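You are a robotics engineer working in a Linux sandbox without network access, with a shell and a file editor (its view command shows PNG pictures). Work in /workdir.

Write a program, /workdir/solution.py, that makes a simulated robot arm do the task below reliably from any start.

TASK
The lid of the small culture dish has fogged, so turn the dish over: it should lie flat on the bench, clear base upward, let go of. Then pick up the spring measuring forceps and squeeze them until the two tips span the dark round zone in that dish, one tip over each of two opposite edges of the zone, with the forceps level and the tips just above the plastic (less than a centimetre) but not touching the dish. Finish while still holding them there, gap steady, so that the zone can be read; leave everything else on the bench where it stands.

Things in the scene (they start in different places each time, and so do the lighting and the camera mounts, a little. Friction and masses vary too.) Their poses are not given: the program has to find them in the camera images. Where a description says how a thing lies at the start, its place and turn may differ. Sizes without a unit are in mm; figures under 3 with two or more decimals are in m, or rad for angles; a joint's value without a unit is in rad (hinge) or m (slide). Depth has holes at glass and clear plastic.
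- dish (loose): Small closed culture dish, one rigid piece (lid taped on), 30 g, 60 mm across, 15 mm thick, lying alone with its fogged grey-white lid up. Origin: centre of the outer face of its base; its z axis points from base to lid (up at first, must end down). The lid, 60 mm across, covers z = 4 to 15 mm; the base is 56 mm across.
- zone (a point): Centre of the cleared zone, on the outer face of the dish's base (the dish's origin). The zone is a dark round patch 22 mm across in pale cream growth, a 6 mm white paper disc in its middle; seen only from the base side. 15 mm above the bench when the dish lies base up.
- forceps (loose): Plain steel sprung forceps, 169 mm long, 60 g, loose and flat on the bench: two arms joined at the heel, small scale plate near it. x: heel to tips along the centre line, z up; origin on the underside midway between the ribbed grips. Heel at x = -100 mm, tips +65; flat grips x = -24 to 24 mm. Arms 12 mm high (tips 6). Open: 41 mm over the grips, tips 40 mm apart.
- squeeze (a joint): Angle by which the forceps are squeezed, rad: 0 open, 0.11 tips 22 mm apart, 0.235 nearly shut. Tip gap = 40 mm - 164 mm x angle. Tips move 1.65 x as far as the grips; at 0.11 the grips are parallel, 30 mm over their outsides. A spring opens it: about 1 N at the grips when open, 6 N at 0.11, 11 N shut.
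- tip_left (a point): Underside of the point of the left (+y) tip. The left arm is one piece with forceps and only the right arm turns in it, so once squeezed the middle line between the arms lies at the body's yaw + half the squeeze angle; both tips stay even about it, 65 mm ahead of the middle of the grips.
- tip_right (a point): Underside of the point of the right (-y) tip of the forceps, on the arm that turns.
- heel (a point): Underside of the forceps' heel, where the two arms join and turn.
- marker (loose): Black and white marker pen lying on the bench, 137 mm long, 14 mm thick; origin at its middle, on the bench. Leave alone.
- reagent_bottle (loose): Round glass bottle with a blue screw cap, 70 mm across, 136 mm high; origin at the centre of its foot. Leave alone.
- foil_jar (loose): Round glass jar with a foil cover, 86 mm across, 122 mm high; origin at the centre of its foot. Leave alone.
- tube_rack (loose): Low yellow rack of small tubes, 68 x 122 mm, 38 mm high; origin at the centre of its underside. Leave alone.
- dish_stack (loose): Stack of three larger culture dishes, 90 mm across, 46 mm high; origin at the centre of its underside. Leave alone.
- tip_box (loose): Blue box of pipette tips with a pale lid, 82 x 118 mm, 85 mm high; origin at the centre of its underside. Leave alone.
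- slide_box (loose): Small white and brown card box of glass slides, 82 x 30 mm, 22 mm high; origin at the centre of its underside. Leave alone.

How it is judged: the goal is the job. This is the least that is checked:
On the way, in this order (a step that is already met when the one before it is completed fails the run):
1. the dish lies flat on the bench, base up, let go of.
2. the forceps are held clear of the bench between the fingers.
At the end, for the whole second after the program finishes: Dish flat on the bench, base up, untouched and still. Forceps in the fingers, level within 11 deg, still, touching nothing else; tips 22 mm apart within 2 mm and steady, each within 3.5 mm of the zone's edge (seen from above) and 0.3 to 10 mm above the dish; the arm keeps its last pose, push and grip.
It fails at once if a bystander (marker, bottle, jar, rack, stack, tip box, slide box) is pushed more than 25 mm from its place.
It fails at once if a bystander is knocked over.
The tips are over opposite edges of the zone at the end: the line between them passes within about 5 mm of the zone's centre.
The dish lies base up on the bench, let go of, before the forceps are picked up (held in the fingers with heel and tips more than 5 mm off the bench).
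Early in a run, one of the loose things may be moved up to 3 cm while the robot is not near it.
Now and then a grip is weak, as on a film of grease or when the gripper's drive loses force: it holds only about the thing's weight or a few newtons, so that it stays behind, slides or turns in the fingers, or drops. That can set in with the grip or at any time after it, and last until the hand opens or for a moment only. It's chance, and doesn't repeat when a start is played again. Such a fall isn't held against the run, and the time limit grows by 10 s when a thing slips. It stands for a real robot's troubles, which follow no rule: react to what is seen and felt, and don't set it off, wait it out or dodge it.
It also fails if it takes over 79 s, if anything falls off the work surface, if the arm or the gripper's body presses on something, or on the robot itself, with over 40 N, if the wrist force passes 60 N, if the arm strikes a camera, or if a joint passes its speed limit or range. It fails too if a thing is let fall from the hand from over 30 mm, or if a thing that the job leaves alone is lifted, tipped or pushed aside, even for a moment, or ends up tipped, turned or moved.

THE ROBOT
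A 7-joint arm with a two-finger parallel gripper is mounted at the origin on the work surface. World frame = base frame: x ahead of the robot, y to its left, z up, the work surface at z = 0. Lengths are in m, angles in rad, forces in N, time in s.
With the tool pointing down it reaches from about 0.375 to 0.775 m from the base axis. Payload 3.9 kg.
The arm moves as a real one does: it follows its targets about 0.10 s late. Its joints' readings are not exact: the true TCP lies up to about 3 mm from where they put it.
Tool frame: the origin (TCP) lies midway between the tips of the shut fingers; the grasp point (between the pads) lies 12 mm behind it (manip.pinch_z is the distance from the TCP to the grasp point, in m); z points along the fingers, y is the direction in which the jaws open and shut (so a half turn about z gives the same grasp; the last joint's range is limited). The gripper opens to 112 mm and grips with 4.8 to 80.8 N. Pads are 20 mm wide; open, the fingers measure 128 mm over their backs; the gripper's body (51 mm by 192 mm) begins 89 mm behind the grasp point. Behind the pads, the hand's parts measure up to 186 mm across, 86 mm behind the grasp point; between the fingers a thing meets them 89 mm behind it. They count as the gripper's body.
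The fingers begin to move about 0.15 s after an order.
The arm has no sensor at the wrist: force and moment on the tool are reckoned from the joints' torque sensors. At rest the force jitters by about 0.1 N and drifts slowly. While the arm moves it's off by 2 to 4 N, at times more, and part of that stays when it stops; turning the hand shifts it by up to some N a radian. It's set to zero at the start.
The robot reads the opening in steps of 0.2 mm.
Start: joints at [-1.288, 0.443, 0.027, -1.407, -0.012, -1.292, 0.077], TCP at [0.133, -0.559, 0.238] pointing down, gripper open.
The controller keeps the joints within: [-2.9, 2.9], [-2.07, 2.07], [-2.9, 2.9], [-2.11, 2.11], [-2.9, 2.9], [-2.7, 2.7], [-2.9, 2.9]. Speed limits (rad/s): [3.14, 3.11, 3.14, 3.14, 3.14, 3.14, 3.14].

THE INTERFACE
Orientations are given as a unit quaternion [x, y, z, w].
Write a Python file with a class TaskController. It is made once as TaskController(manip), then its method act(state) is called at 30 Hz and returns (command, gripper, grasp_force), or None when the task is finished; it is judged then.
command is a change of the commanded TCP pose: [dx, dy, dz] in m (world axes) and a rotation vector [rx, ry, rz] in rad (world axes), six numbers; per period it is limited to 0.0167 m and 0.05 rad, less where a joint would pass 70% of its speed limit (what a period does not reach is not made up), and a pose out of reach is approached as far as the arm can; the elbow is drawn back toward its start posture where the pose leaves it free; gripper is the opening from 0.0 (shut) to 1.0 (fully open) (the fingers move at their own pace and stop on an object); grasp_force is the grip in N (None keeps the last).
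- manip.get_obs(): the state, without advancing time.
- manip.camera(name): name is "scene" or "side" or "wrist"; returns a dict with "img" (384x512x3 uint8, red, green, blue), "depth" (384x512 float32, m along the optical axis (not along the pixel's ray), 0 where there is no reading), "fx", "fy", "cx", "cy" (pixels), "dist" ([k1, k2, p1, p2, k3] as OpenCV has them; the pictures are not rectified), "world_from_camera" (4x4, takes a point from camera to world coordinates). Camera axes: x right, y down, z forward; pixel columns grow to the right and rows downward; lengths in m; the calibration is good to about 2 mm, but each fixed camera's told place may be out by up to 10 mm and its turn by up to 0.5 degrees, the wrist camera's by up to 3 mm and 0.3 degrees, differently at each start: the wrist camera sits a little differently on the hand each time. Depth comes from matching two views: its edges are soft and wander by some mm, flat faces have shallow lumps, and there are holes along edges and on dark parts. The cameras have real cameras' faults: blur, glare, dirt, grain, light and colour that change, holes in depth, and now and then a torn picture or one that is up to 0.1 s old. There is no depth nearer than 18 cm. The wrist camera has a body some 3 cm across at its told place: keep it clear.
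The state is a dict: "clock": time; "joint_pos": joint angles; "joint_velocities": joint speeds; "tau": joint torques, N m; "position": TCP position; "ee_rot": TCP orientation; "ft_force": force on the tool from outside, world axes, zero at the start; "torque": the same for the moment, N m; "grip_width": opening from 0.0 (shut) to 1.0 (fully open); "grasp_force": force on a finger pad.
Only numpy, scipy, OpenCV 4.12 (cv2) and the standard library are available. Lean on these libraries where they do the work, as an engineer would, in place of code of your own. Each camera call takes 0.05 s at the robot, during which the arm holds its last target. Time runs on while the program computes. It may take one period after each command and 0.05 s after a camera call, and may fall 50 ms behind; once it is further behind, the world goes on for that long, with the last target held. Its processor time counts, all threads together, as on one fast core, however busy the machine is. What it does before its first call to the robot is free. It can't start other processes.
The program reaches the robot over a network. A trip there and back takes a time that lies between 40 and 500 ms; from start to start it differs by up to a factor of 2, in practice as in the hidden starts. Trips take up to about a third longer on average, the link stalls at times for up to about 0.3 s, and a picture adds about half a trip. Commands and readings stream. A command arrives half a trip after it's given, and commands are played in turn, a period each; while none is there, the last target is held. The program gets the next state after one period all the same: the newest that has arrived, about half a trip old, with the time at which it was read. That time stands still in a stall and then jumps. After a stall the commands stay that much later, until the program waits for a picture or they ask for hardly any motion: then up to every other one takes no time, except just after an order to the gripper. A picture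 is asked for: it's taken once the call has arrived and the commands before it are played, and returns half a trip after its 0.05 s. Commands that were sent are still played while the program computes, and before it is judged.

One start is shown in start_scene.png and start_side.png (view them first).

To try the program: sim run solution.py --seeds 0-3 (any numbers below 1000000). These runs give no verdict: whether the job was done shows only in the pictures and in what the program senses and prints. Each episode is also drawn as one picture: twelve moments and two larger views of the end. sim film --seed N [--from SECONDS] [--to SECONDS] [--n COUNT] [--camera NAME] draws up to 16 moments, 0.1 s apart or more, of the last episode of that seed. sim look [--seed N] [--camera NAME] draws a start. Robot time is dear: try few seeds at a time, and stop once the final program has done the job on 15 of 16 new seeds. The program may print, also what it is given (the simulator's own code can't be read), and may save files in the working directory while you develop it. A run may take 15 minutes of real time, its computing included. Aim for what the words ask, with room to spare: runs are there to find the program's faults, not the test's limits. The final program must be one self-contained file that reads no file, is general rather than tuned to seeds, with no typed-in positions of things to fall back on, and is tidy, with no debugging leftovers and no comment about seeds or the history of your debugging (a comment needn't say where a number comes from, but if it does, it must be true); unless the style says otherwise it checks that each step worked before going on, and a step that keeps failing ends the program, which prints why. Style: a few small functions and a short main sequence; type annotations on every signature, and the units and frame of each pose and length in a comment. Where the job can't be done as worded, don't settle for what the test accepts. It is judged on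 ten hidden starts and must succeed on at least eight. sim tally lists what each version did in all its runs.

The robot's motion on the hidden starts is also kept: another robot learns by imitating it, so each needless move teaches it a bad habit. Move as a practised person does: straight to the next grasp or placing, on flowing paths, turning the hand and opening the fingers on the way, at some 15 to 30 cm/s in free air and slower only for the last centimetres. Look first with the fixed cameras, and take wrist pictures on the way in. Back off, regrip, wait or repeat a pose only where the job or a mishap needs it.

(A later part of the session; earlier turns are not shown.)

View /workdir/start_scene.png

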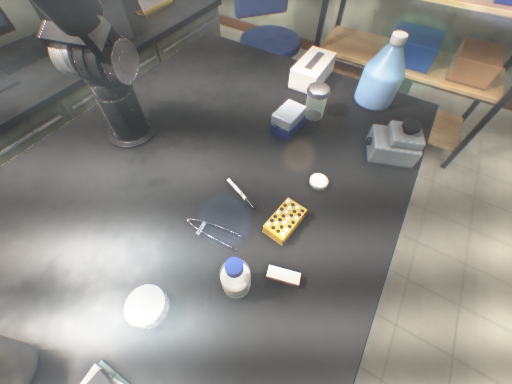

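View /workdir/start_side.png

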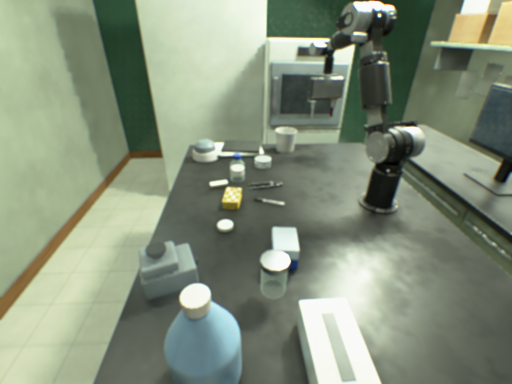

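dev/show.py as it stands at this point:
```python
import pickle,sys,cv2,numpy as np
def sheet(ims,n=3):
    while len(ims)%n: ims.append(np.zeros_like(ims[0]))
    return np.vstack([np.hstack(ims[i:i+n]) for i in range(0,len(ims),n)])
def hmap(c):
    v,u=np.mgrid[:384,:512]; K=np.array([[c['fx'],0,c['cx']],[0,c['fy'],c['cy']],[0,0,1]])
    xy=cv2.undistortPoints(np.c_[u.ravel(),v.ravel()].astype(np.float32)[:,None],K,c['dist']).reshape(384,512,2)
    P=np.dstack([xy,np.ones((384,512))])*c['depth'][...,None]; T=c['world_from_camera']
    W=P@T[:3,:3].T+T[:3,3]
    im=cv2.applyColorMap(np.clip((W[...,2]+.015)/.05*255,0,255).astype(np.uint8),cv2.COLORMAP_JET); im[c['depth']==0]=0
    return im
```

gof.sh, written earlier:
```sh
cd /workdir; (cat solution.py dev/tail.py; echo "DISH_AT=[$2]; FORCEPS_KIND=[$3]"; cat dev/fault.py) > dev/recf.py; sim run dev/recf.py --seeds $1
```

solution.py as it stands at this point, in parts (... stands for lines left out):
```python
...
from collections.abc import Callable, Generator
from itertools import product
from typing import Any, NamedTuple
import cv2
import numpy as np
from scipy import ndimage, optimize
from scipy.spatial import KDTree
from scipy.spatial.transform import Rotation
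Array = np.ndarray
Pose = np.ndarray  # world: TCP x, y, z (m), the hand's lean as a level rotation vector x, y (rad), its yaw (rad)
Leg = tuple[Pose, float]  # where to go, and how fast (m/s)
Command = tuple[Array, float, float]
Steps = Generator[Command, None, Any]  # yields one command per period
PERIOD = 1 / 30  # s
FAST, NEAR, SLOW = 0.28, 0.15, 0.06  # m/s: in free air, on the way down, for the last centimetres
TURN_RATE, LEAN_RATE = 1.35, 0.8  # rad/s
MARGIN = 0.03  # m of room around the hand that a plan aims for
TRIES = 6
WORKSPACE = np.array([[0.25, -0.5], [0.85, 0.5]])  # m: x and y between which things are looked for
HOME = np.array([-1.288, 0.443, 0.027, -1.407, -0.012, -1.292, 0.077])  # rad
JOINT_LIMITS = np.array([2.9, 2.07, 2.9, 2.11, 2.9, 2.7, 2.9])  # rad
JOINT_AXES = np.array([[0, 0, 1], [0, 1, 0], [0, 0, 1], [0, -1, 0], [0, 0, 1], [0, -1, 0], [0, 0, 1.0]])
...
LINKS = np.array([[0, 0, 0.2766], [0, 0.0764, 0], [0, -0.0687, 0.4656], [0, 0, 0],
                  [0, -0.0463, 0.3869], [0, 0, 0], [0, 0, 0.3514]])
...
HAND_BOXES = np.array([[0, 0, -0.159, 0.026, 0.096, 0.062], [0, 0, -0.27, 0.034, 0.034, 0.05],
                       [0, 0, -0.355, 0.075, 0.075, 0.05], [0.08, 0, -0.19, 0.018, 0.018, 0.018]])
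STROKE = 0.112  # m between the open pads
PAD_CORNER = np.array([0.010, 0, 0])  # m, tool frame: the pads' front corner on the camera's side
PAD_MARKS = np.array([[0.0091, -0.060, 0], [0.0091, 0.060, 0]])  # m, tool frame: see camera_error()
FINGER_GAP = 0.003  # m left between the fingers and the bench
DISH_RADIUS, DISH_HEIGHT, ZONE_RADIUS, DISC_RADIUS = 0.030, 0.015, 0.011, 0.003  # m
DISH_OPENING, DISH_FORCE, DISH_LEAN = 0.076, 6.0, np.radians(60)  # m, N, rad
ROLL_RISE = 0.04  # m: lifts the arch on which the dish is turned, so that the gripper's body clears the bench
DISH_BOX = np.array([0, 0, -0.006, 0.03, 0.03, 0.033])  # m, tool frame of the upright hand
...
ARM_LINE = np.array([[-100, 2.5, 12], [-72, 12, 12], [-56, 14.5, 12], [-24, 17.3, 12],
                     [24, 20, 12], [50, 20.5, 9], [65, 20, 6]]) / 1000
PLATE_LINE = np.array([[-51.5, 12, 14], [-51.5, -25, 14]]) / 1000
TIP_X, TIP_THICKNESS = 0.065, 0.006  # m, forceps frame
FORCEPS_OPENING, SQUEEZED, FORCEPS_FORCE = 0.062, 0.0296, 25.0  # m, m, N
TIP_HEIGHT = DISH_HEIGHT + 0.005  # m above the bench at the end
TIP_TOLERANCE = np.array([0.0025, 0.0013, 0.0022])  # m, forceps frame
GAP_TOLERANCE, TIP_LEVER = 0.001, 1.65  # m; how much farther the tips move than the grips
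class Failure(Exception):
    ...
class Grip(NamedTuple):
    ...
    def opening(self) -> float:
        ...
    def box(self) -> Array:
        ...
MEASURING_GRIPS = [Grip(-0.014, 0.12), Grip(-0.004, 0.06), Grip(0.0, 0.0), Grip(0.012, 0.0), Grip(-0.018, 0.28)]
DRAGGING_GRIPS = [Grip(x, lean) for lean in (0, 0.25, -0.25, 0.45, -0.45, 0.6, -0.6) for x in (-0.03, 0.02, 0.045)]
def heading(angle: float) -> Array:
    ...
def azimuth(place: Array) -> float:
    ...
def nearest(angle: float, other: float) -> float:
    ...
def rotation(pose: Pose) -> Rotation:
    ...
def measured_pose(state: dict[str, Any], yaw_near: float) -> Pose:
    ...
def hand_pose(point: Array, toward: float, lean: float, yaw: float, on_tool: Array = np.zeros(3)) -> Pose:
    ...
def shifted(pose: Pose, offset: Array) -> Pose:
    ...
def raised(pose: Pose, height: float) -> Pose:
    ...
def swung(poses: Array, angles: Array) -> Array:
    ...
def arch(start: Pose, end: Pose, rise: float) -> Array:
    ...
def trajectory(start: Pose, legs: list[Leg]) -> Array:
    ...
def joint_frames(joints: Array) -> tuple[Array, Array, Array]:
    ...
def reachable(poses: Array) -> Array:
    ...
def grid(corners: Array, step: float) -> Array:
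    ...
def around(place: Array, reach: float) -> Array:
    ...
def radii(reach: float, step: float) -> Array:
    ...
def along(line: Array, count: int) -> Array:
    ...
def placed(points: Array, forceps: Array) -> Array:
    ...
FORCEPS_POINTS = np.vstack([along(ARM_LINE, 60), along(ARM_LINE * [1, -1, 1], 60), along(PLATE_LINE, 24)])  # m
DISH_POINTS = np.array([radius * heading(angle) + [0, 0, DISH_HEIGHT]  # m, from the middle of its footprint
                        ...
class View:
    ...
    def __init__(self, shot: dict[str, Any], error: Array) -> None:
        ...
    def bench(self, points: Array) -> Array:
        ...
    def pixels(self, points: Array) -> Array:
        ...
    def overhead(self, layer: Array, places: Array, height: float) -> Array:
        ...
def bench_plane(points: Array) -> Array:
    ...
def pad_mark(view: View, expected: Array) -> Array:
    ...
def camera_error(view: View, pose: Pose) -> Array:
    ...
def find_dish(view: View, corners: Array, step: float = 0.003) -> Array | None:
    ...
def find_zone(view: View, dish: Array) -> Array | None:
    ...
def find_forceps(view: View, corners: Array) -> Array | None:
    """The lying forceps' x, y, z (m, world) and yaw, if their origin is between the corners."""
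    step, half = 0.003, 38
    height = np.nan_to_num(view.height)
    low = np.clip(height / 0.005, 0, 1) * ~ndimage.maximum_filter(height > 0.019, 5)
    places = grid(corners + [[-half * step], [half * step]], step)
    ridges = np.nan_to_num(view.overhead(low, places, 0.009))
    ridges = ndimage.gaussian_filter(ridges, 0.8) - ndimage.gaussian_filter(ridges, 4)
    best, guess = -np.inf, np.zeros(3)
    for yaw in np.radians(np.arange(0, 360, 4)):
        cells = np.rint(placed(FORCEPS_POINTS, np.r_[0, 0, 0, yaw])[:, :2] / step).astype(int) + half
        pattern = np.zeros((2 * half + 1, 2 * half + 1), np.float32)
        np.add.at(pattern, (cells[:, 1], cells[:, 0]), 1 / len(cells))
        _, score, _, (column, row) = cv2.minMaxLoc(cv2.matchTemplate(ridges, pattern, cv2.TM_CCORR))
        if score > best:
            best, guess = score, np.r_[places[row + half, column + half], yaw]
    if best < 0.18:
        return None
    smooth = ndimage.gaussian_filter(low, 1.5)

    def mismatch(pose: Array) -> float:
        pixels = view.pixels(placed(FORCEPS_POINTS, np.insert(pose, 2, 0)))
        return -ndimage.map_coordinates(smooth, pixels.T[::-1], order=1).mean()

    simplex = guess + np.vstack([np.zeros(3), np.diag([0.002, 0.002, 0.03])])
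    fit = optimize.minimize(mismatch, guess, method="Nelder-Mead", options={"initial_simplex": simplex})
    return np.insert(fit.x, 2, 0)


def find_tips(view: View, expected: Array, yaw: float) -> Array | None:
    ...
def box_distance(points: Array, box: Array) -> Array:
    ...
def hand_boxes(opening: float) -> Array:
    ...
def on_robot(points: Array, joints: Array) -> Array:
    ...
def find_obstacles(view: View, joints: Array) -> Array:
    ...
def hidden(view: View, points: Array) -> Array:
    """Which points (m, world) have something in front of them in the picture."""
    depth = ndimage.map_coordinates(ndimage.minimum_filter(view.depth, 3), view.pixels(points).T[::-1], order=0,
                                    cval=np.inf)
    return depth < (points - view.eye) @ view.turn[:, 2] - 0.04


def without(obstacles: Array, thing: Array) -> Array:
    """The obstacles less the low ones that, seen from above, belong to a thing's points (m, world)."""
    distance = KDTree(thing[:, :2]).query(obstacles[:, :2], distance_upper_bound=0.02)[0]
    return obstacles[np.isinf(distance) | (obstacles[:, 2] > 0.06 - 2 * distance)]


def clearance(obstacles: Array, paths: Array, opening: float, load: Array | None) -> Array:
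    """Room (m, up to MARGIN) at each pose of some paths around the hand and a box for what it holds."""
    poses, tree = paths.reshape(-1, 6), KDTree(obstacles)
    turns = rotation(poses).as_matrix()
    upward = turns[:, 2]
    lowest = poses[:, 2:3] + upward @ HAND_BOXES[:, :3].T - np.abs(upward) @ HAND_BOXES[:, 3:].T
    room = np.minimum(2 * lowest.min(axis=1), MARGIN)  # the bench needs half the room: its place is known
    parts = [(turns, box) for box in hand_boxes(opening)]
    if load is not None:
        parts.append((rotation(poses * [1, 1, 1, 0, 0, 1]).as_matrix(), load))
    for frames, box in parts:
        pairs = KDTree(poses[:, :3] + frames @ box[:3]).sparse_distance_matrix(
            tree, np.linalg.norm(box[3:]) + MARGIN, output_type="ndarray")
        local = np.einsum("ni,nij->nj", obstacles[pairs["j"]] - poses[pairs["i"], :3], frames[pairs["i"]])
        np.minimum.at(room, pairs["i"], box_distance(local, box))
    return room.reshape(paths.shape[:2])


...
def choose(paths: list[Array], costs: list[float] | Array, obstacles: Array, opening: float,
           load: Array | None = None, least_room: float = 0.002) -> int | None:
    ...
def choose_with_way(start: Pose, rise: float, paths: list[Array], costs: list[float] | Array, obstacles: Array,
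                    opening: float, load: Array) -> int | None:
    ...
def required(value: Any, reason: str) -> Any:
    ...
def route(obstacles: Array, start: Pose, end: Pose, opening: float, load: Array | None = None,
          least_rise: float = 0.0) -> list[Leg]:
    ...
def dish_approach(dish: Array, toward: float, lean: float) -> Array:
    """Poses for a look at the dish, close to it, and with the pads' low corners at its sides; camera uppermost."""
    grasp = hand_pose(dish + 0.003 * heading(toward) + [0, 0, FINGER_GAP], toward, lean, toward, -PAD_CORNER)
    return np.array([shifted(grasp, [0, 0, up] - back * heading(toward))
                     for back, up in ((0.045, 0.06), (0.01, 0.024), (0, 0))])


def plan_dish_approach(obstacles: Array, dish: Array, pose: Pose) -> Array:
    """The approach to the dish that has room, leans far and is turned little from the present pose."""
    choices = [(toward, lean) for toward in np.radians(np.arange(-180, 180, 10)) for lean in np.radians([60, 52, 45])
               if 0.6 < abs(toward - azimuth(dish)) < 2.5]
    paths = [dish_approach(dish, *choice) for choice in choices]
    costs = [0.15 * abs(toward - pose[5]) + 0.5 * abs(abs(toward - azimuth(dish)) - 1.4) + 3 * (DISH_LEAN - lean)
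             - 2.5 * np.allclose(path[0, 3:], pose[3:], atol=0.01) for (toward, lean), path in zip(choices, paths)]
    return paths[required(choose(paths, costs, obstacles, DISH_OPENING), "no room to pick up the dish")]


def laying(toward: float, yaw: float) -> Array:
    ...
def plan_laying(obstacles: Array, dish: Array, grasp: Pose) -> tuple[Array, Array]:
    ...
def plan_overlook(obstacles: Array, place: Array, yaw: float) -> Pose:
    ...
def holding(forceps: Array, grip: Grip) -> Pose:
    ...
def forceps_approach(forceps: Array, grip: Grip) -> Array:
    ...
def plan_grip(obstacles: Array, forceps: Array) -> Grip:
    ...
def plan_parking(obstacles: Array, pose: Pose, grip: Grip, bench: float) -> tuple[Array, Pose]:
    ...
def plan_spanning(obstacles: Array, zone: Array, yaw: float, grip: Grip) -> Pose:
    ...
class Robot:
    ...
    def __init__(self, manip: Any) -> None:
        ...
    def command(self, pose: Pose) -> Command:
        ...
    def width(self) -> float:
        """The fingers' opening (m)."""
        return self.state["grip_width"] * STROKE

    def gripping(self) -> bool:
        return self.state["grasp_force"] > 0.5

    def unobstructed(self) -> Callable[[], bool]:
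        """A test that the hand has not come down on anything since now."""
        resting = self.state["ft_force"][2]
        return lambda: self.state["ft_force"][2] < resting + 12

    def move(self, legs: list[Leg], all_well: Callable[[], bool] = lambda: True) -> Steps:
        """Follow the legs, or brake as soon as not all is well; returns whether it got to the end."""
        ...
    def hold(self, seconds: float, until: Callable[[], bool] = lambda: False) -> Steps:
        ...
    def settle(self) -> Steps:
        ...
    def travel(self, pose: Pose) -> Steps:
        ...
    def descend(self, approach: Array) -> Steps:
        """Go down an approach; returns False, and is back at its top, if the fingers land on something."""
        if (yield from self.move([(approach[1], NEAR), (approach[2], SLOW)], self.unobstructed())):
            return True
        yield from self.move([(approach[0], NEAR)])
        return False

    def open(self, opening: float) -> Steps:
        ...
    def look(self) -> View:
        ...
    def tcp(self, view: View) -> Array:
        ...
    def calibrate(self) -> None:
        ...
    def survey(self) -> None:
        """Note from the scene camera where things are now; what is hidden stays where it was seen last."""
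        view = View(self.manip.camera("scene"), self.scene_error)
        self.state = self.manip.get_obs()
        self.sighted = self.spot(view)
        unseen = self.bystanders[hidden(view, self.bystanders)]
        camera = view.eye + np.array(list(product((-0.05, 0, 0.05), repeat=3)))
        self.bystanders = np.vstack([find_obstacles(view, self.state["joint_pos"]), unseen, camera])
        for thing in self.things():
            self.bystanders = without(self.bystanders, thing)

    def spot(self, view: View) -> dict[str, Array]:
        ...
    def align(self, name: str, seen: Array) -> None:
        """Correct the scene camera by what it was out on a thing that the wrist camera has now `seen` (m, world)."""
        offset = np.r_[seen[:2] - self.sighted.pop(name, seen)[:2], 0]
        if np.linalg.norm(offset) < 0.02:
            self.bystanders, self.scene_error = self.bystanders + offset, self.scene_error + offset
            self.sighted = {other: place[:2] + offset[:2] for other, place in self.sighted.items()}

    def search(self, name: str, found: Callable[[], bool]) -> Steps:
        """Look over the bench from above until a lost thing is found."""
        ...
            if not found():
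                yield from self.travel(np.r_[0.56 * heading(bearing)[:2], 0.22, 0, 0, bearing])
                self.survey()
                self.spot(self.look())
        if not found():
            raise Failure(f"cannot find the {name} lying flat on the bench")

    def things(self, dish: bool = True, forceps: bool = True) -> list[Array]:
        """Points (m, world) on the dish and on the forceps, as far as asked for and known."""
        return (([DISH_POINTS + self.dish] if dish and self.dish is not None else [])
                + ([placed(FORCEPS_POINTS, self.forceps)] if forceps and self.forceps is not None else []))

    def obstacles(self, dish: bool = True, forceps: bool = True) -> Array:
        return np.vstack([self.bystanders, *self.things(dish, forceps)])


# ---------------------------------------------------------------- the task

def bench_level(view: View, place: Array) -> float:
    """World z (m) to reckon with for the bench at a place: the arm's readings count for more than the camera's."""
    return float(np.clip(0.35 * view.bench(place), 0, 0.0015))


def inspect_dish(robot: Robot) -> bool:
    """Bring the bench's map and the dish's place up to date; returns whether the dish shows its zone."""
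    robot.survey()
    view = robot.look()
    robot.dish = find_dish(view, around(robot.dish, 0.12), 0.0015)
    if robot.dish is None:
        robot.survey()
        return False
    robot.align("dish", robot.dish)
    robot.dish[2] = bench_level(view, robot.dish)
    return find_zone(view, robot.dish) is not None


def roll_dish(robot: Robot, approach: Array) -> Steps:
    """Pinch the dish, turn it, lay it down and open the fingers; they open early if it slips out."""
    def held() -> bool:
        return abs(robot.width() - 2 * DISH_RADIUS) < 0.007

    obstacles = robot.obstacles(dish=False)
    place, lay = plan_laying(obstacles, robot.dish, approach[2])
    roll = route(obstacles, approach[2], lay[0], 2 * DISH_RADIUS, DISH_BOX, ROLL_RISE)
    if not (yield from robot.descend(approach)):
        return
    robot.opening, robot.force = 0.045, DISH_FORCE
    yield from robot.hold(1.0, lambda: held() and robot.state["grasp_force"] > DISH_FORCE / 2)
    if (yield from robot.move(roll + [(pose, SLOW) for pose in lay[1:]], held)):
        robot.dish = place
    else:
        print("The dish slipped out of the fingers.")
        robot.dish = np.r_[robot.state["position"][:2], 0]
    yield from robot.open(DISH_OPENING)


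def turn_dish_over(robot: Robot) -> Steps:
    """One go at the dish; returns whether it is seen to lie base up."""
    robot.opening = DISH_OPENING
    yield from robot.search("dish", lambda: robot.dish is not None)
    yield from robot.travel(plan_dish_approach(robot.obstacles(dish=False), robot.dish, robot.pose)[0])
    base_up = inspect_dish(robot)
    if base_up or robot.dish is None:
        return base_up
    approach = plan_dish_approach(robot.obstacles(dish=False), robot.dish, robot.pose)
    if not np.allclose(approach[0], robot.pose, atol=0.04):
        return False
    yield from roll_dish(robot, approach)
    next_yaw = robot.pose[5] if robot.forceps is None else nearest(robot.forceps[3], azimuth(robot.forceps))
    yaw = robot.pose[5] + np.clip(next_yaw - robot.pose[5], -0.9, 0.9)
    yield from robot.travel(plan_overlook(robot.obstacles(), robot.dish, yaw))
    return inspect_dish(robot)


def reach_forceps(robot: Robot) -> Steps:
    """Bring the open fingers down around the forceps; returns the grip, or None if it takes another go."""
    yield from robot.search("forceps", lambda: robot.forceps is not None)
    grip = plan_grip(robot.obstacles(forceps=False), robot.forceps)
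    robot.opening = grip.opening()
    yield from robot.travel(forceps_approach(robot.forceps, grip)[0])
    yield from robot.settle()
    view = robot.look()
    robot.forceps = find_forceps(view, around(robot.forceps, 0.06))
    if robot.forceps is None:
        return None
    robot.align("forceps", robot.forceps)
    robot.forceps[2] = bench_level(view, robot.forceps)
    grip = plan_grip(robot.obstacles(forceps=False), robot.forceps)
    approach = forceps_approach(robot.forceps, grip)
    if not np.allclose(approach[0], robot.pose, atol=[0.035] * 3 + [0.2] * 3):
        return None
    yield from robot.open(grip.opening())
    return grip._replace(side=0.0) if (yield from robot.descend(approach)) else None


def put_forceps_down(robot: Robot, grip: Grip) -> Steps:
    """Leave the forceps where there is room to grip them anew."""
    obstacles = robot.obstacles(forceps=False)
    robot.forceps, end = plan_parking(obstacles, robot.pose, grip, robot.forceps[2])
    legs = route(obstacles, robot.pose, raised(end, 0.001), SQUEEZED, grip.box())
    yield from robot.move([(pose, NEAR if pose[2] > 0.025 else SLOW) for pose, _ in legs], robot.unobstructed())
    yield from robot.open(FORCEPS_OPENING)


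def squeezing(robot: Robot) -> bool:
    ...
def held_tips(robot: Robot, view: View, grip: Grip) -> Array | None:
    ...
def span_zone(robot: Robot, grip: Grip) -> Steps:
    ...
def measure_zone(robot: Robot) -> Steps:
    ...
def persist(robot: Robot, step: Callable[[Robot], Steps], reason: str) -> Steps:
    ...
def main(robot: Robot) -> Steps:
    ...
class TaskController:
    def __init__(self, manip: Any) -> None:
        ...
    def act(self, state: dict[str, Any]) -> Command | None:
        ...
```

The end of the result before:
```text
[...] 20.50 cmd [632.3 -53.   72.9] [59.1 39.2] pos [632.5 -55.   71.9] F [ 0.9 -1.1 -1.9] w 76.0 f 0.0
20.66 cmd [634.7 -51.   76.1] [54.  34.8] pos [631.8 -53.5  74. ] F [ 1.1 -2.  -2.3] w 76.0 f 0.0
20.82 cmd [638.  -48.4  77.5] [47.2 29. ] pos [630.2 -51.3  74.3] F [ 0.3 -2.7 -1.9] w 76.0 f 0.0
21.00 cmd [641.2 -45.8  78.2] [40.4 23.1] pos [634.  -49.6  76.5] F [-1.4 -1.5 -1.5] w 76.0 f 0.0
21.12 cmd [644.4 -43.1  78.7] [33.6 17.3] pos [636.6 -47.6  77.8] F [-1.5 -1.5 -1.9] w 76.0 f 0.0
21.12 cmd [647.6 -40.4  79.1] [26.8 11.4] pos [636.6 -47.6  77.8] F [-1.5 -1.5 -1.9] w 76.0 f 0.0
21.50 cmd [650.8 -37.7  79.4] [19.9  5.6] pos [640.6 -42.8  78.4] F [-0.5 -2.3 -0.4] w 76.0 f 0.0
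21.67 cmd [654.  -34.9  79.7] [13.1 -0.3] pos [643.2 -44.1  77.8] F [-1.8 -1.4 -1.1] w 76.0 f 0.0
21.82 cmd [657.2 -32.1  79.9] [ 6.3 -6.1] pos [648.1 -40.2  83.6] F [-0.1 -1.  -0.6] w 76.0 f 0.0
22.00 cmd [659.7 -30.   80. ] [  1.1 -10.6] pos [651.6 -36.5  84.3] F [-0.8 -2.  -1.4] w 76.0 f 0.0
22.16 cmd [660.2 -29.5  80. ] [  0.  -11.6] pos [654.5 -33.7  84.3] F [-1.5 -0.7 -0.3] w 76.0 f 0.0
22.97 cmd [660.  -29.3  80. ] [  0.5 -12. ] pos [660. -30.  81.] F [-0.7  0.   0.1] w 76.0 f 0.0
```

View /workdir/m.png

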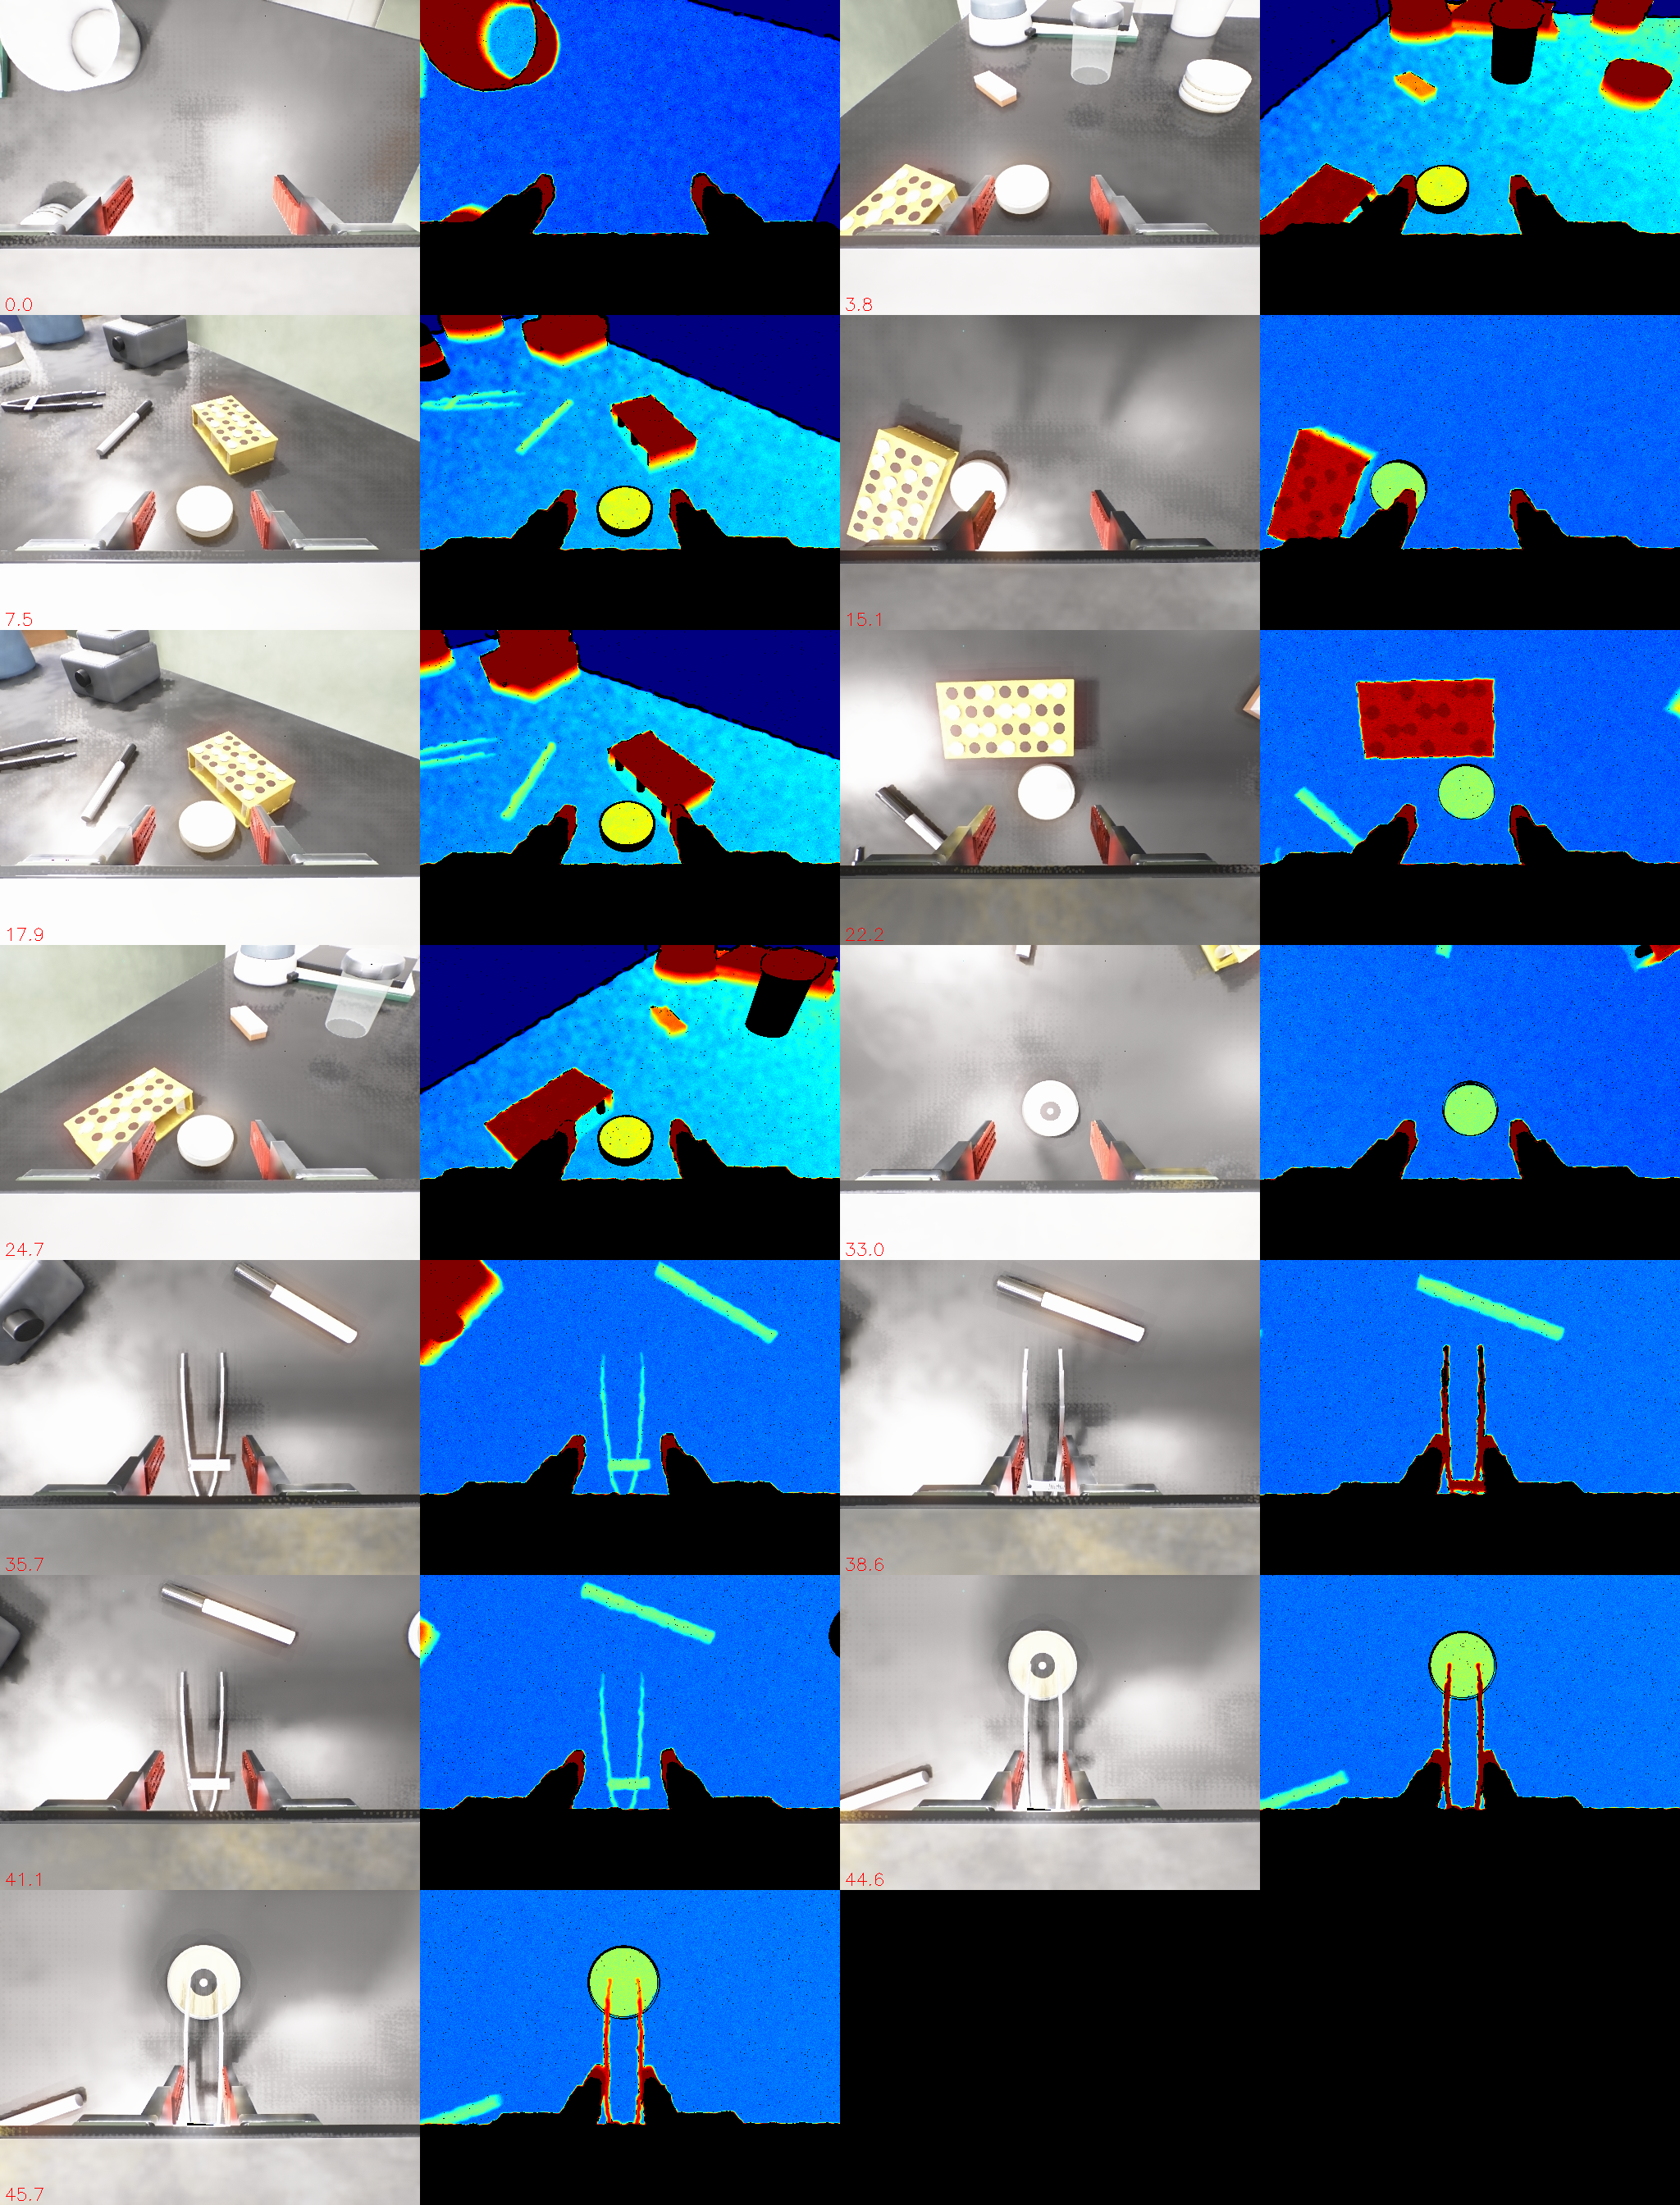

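```bash
cd /workdir; python3 - <<'E'
s=open('/workdir/solution.py').read()
def rep(a,b):
    global s
    assert s.count(a)==1,(s.count(a),a); s=s.replace(a,b)
a=s.index('def without(');b=s.index('def clearance(')
s=s[:a]+'''def without(obstacles: Array, dish: Array | None, forceps: Array | None) -> Array:
    """The obstacles less the points that belong to the dish and the forceps at their places (m, world)."""
    own, low = np.zeros(len(obstacles), bool), obstacles[:, 2] < 0.02
    if dish is not None:
        beyond_rim = np.linalg.norm(obstacles[:, :2] - dish[:2], axis=1) - DISH_RADIUS
        own |= (beyond_rim < -0.002) | (low & (beyond_rim < 0.014))
    if forceps is not None:
        outline = KDTree(placed(FORCEPS_POINTS, forceps)[:, :2])
        own |= low & np.isfinite(outline.query(obstacles[:, :2], distance_upper_bound=0.018)[0])
    return obstacles[~own]


'''+s[b:]
rep('''        self.bystanders = np.vstack([find_obstacles(view, self.state["joint_pos"]), unseen, camera])
        for thing in self.things():
            self.bystanders = without(self.bystanders, thing)
''','''        self.bystanders = np.vstack([unseen, camera])
        self.add_bystanders(view)

    def add_bystanders(self, view: View) -> None:
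        points = np.vstack([self.bystanders, find_obstacles(view, self.state["joint_pos"])])
        self.bystanders = without(points, self.dish, self.forceps)
''')
a=s.index('    def things(');b=s.index('# ---------------------------------------------------------------- the task')
s=s[:a]+'''    def obstacles(self, dish: bool = True, forceps: bool = True) -> Array:
        """Points (m, world) on the bystanders and, as far as asked for and known, on the dish and the forceps."""
        return np.vstack([self.bystanders]
                         + ([DISH_POINTS + self.dish] if dish and self.dish is not None else [])
                         + ([placed(FORCEPS_POINTS, self.forceps)] if forceps and self.forceps is not None else []))


'''+s[b:]
rep('''    robot.align("dish", robot.dish)
''','''    robot.align("dish", robot.dish)
    robot.add_bystanders(view)
''')
rep('''    robot.align("forceps", robot.forceps)
''','''    robot.align("forceps", robot.forceps)
    robot.add_bystanders(view)
''')
rep('''            self.sighted = {other: place[:2] + offset[:2] for other, place in self.sighted.items()}
''','''            self.sighted = {other: place[:2] + offset[:2] for other, place in self.sighted.items()}
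            if name == "dish" and self.forceps is not None:
                self.forceps = self.forceps + np.r_[offset, 0]
''')
rep('(0.01, 0.024)','(0.004, 0.024)')
rep('''    costs = [0.15 * abs(toward - pose[5])''','''    per_turn = 0.7 if np.linalg.norm(pose[:2] - dish[:2]) < 0.15 else 0.15  # a long way leaves time to turn
    costs = [per_turn * abs(toward - pose[5])''')
rep('''    """Pinch the dish, turn it, lay it down and open the fingers; they open early if it slips out."""''','''    """Pinch the dish, turn it, lay it down and let go; returns False if the fingers did not get down to it."""''')
rep('''descend(approach)):
        return
''','''descend(approach)):
        return False
''')
rep('''    yield from robot.open(DISH_OPENING)
''','''    yield from robot.open(DISH_OPENING)
    return True
''')
rep('''atol=0.04):
        return False
    yield from roll_dish(robot, approach)
''','''atol=0.04) or not (yield from roll_dish(robot, approach)):
        return False
''')
rep('''def unobstructed(self) -> Callable[[], bool]:
        """A test that the hand has not come down on anything since now."""''','''def unobstructed(self, limit: float) -> Callable[[], bool]:
        """A test that the upward force on the hand has not grown by more than a limit (N) since now."""''')
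rep('resting + 12','resting + limit')
rep('SLOW)], self.unobstructed())','SLOW)], self.unobstructed(10))')
rep('robot.unobstructed())','robot.unobstructed(20))')
open('/workdir/solution.py','w').write(s)
E
cat > dev/replay2.py <<'E'
"""Wrist-view obstacles (white) over the scene map, for every wrist picture at a standoff."""
import sys;sys.path[:0]=['dev','.']
from show import *
from solution import *
ims=[]
for f in sys.argv[1:]:
  log,pics,*_=pickle.load(open(f,'rb'))
  im=np.zeros((480,400,3),np.uint8);px=lambda p:(int((p[0]-.15)*450),int((.55-p[1])*450))
  ob=find_obstacles(View(pics[1][1],np.zeros(3)),HOME)
  for q in ob: cv2.circle(im,px(q),2,(120,60,0),-1)
  W=[p for p in pics if p[0]=='wrist'][1:4]
  for (n,c,o),col in zip(W,[(0,0,255),(0,255,0),(255,255,255)]):
    k=[i for i,l in enumerate(log) if l[0] is o][0]
    for q in find_obstacles(View(c,np.zeros(3)),log[k+1][0]['joint_pos']): im[np.clip(px(q)[1],0,479),np.clip(px(q)[0],0,399)]=col
  ims.append(im)
cv2.imwrite('m.png',sheet(ims,4))
E
python3 dev/replay2.py $(grep -o 'data/run.*pkl' dev/b1.txt)
```

View /workdir/m.png

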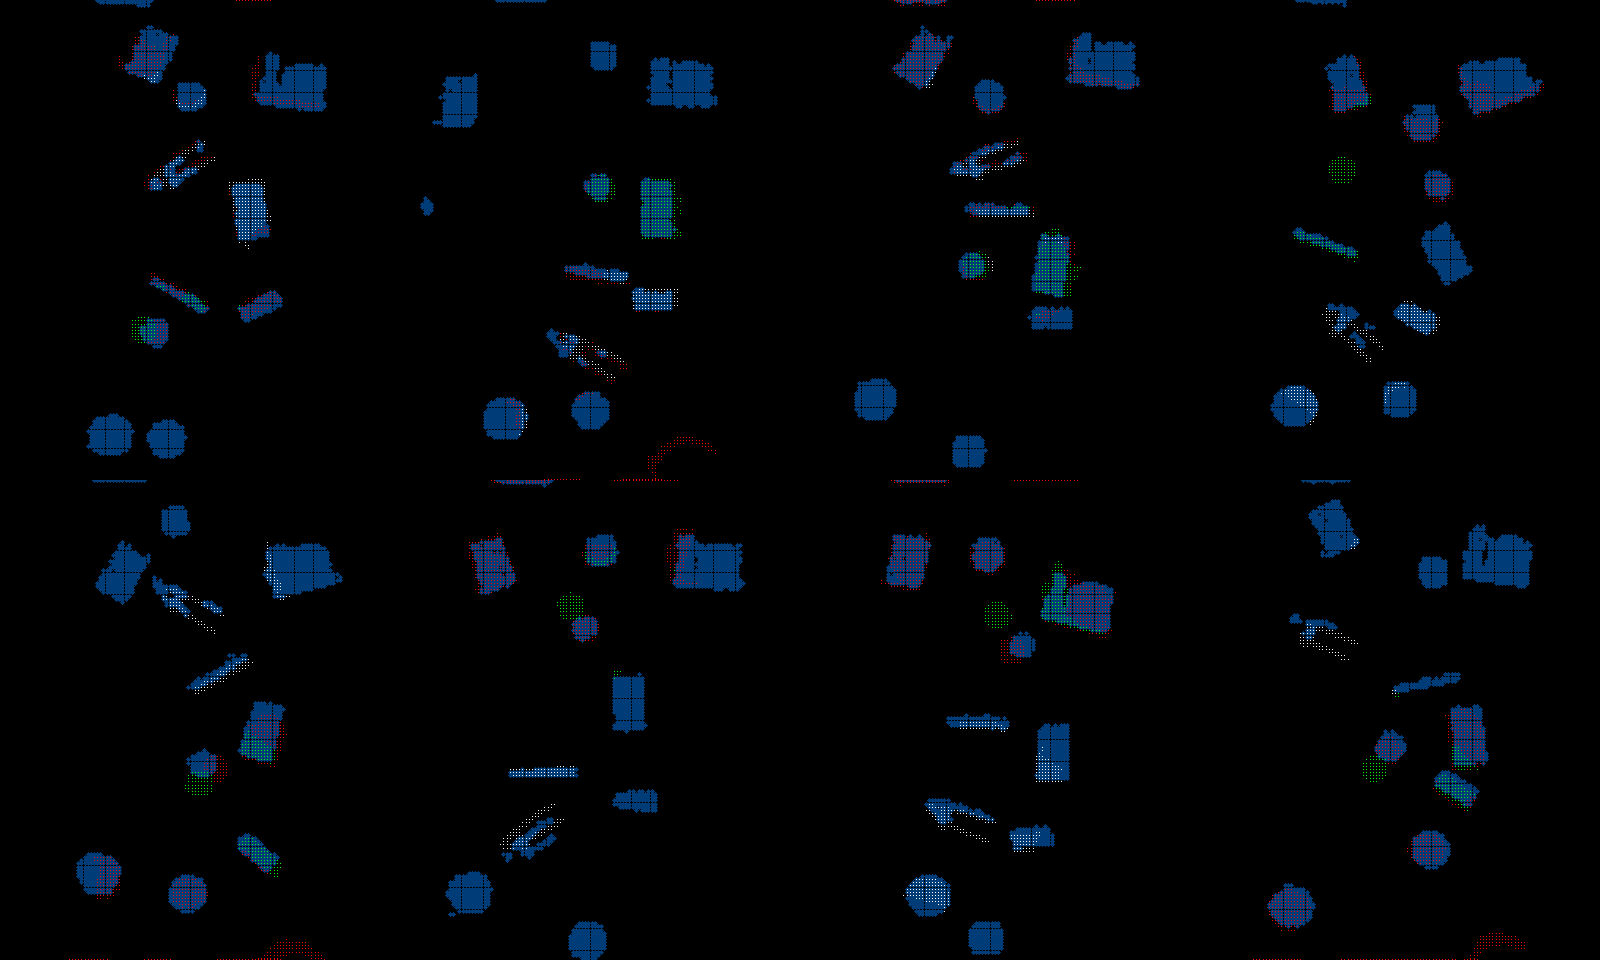

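```bash
cd /workdir; python3 - <<'E'
s=open('/workdir/solution.py').read()
def rep(a,b):
    global s
    assert s.count(a)==1,(s.count(a),a); s=s.replace(a,b)
rep('''    grip = plan_grip(robot.obstacles(forceps=False), robot.forceps)
    robot.opening = grip.opening()
''','''    grip = plan_grip(robot.bystanders[robot.bystanders[:, 2] > LOW], robot.forceps)  # low things count after the look
    robot.opening = grip.opening()
''')
rep('obstacles[:, 2] < 0.02\n','obstacles[:, 2] < LOW\n')
rep('height > 0.019, 5','height > LOW, 5')
rep('TRIES = 6\n','LOW = 0.0195  # m: the dish and the forceps lie lower than this\nTRIES = 6\n')
open('/workdir/solution.py','w').write(s)
E
sh dev/gof.sh 30-33 "70,80,88,95" "(45,0.06,12)" | grep -v "find_tips\|camera_e"; (cat solution.py dev/tail.py; cat <<'E'
_fd,_ff=find_dish,find_forceps
def find_dish(v,*a): return None if v.eye[2]>.65 else _fd(v,*a)
def find_forceps(v,*a): return None if v.eye[2]>.65 else _ff(v,*a)
E
) > dev/recs.py; sim run dev/recs.py --seeds 34
```

```text
seed 30: ran (37.98 s, 1.88 s of it while the program computed)
  peaks (forces smoothed over 0.04 s; joint_speed as a share of its limit): {'wrist_N': 6.15, 'joint_speed': 0.61}
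  printed:
      4.3 find_zone None 
    INJECT dish 88 8.9167
    The dish slipped out of the fingers.
      11.9 find_zone None 
      14.9 find_zone None 
      23.1 find_zone ([0.5638, 0.2545, 0.]) 
      23.1 plan_grip Grip(x=-0.014, lean=0.12, side=0) 
      25.6 plan_grip Grip(x=-0.014, lean=0.12, side=0) 
    INJECT forceps (45, 0.06, 12) 28.45
    The forceps slipped in the fingers.
      30.5 plan_grip Grip(x=-0.014, lean=0.12, side=0) 
      32.5 plan_grip Grip(x=-0.014, lean=0.12, side=0) 
      35.5 find_zone ([0.5638, 0.2545, 0.]) 
      36.4 find_zone ([0.5638, 0.2545, 0.]) 
    The tips span the zone, 21.4 mm apart and 5.3 mm above the dish.
    /workdir/data/run_215050399.pkl
seed 31: ran (38.88 s, 2.2 s of it while the program computed)
  peaks (forces smoothed over 0.04 s; joint_speed as a share of its limit): {'wrist_N': 9.99, 'joint_speed': 0.46}
  printed:
      3.4 find_zone None 
    INJECT dish 70 7.1833
    The dish slipped out of the fingers.
      10.1 find_zone None 
      13.1 find_zone None 
      14.4 find_zone None 
      22.6 find_zone ([ 0.5234, -0.1383,0.]) 
      22.6 plan_grip Grip(x=-0.014, lean=0.12, side=0) 
      24.9 plan_grip Grip(x=-0.014, lean=0.12, side=0) 
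    INJECT forceps (45, 0.06, 12) 27.7667
    The forceps slipped in the fingers.
      29.9 plan_grip Grip(x=-0.014, lean=0.12, side=0) 
      32.0 plan_grip Grip(x=-0.014, lean=0.12, side=0) 
      35.0 find_zone ([ 0.5239, -0.1378,0.]) 
      35.9 find_zone ([ 0.5234, -0.1378,0.]) 
      36.6 find_zone ([ 0.5234, -0.1378,0.]) 
      37.3 find_zone ([ 0.5234, -0.1378,0.]) 
    The tips span the zone, 21.9 mm apart and 5.3 mm above the dish.
    /workdir/data/run_215051433.pkl
seed 32: ran (20.1 s, 1.97 s of it while the program computed)
  peaks (forces smoothed over 0.04 s; joint_speed as a share of its limit): {'wrist_N': 3.15, 'joint_speed': 0.41}
  printed:
      3.7 find_zone None 
    INJECT dish 95 8.75
      11.8 find_zone ([ 0.5505, -0.0924,0.]) 
      11.8 plan_grip Grip(x=-0.014, lean=0.12, side=0) 
      14.2 plan_grip Grip(x=0.045, lean=0, side=0) 
      14.2 plan_grip Grip(x=-0.014, lean=0.12, side=0) 
      15.1 plan_grip Grip(x=0.045, lean=0, side=0) 
      15.1 plan_grip Grip(x=-0.014, lean=0.12, side=0) 
      15.9 plan_grip Grip(x=0.045, lean=0, side=0) 
      15.9 plan_grip Grip(x=-0.014, lean=0.12, side=0) 
      16.8 plan_grip Grip(x=0.045, lean=0, side=0) 
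      16.8 plan_grip Grip(x=-0.014, lean=0.12, side=0) 
      17.6 plan_grip Grip(x=0.045, lean=0, side=0) 
      17.6 plan_grip Grip(x=-0.014, lean=0.12, side=0) 
      18.4 plan_grip Grip(x=0.045, lean=0, side=0) 
    Giving up: cannot get a steady hold of the forceps.
    /workdir/data/run_215039387.pkl
seed 33: ran (21.96 s, 2.12 s of it while the program computed)
  peaks (forces smoothed over 0.04 s; joint_speed as a share of its limit): {'wrist_N': 17.29, 'joint_speed': 0.38}
  printed:
      3.1 find_zone None 
    INJECT dish 88 7.6917
    The dish slipped out of the fingers.
      11.0 find_zone ([ 0.4802, -0.1828,0.]) 
      11.0 plan_grip Grip(x=-0.014, lean=0.12, side=0) 
      13.2 plan_grip Grip(x=-0.014, lean=0.12, side=0) 
    INJECT forceps (45, 0.06, 12) 16.225
    The forceps slipped in the fingers.
    Giving up: no room to pick up the forceps.
    /workdir/data/run_215042384.pkl
seed 30 drawn, picture: /workdir/pics/film_43_30.png
seed 31 drawn, picture: /workdir/pics/film_43_31.png
seed 32 drawn, picture: /workdir/pics/film_43_32.png
seed 33 drawn, picture: /workdir/pics/film_43_33.png
4 run
seed 34: ran (25.26 s, 0.93 s of it while the program computed)
  peaks (forces smoothed over 0.04 s; joint_speed as a share of its limit): {'wrist_N': 8.09, 'joint_speed': 0.46}
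  printed:
      0.0 camera_error ([ 0.0014, -0.0013,0.0003]) 
      7.4 find_zone None 
      15.7 find_zone ([0.5032, 0.1492, 0.]) 
      15.7 plan_grip Grip(x=-0.014, lean=0.12, side=0) 
      18.5 plan_grip Grip(x=-0.014, lean=0.12, side=0) 
      22.8 find_tips ([[0.5076, 0.1586, 0.0336], [0.4941, 0.141 , 0.0332]]) exp [0.5036 0.1488 0.0363]
      22.8 find_zone ([0.5042, 0.1497, 0.]) 
      23.7 find_tips ([[0.5114, 0.1579, 0.0208], [0.4981, 0.1399, 0.0212]]) exp [0.5069 0.148  0.0233]
      23.7 find_zone ([0.5042, 0.1497, 0.]) 
    The tips span the zone, 22.4 mm apart and 6.0 mm above the dish.
    /workdir/data/run_215072449.pkl
seed 34 drawn, picture: /workdir/pics/film_44_34.png
1 run
```

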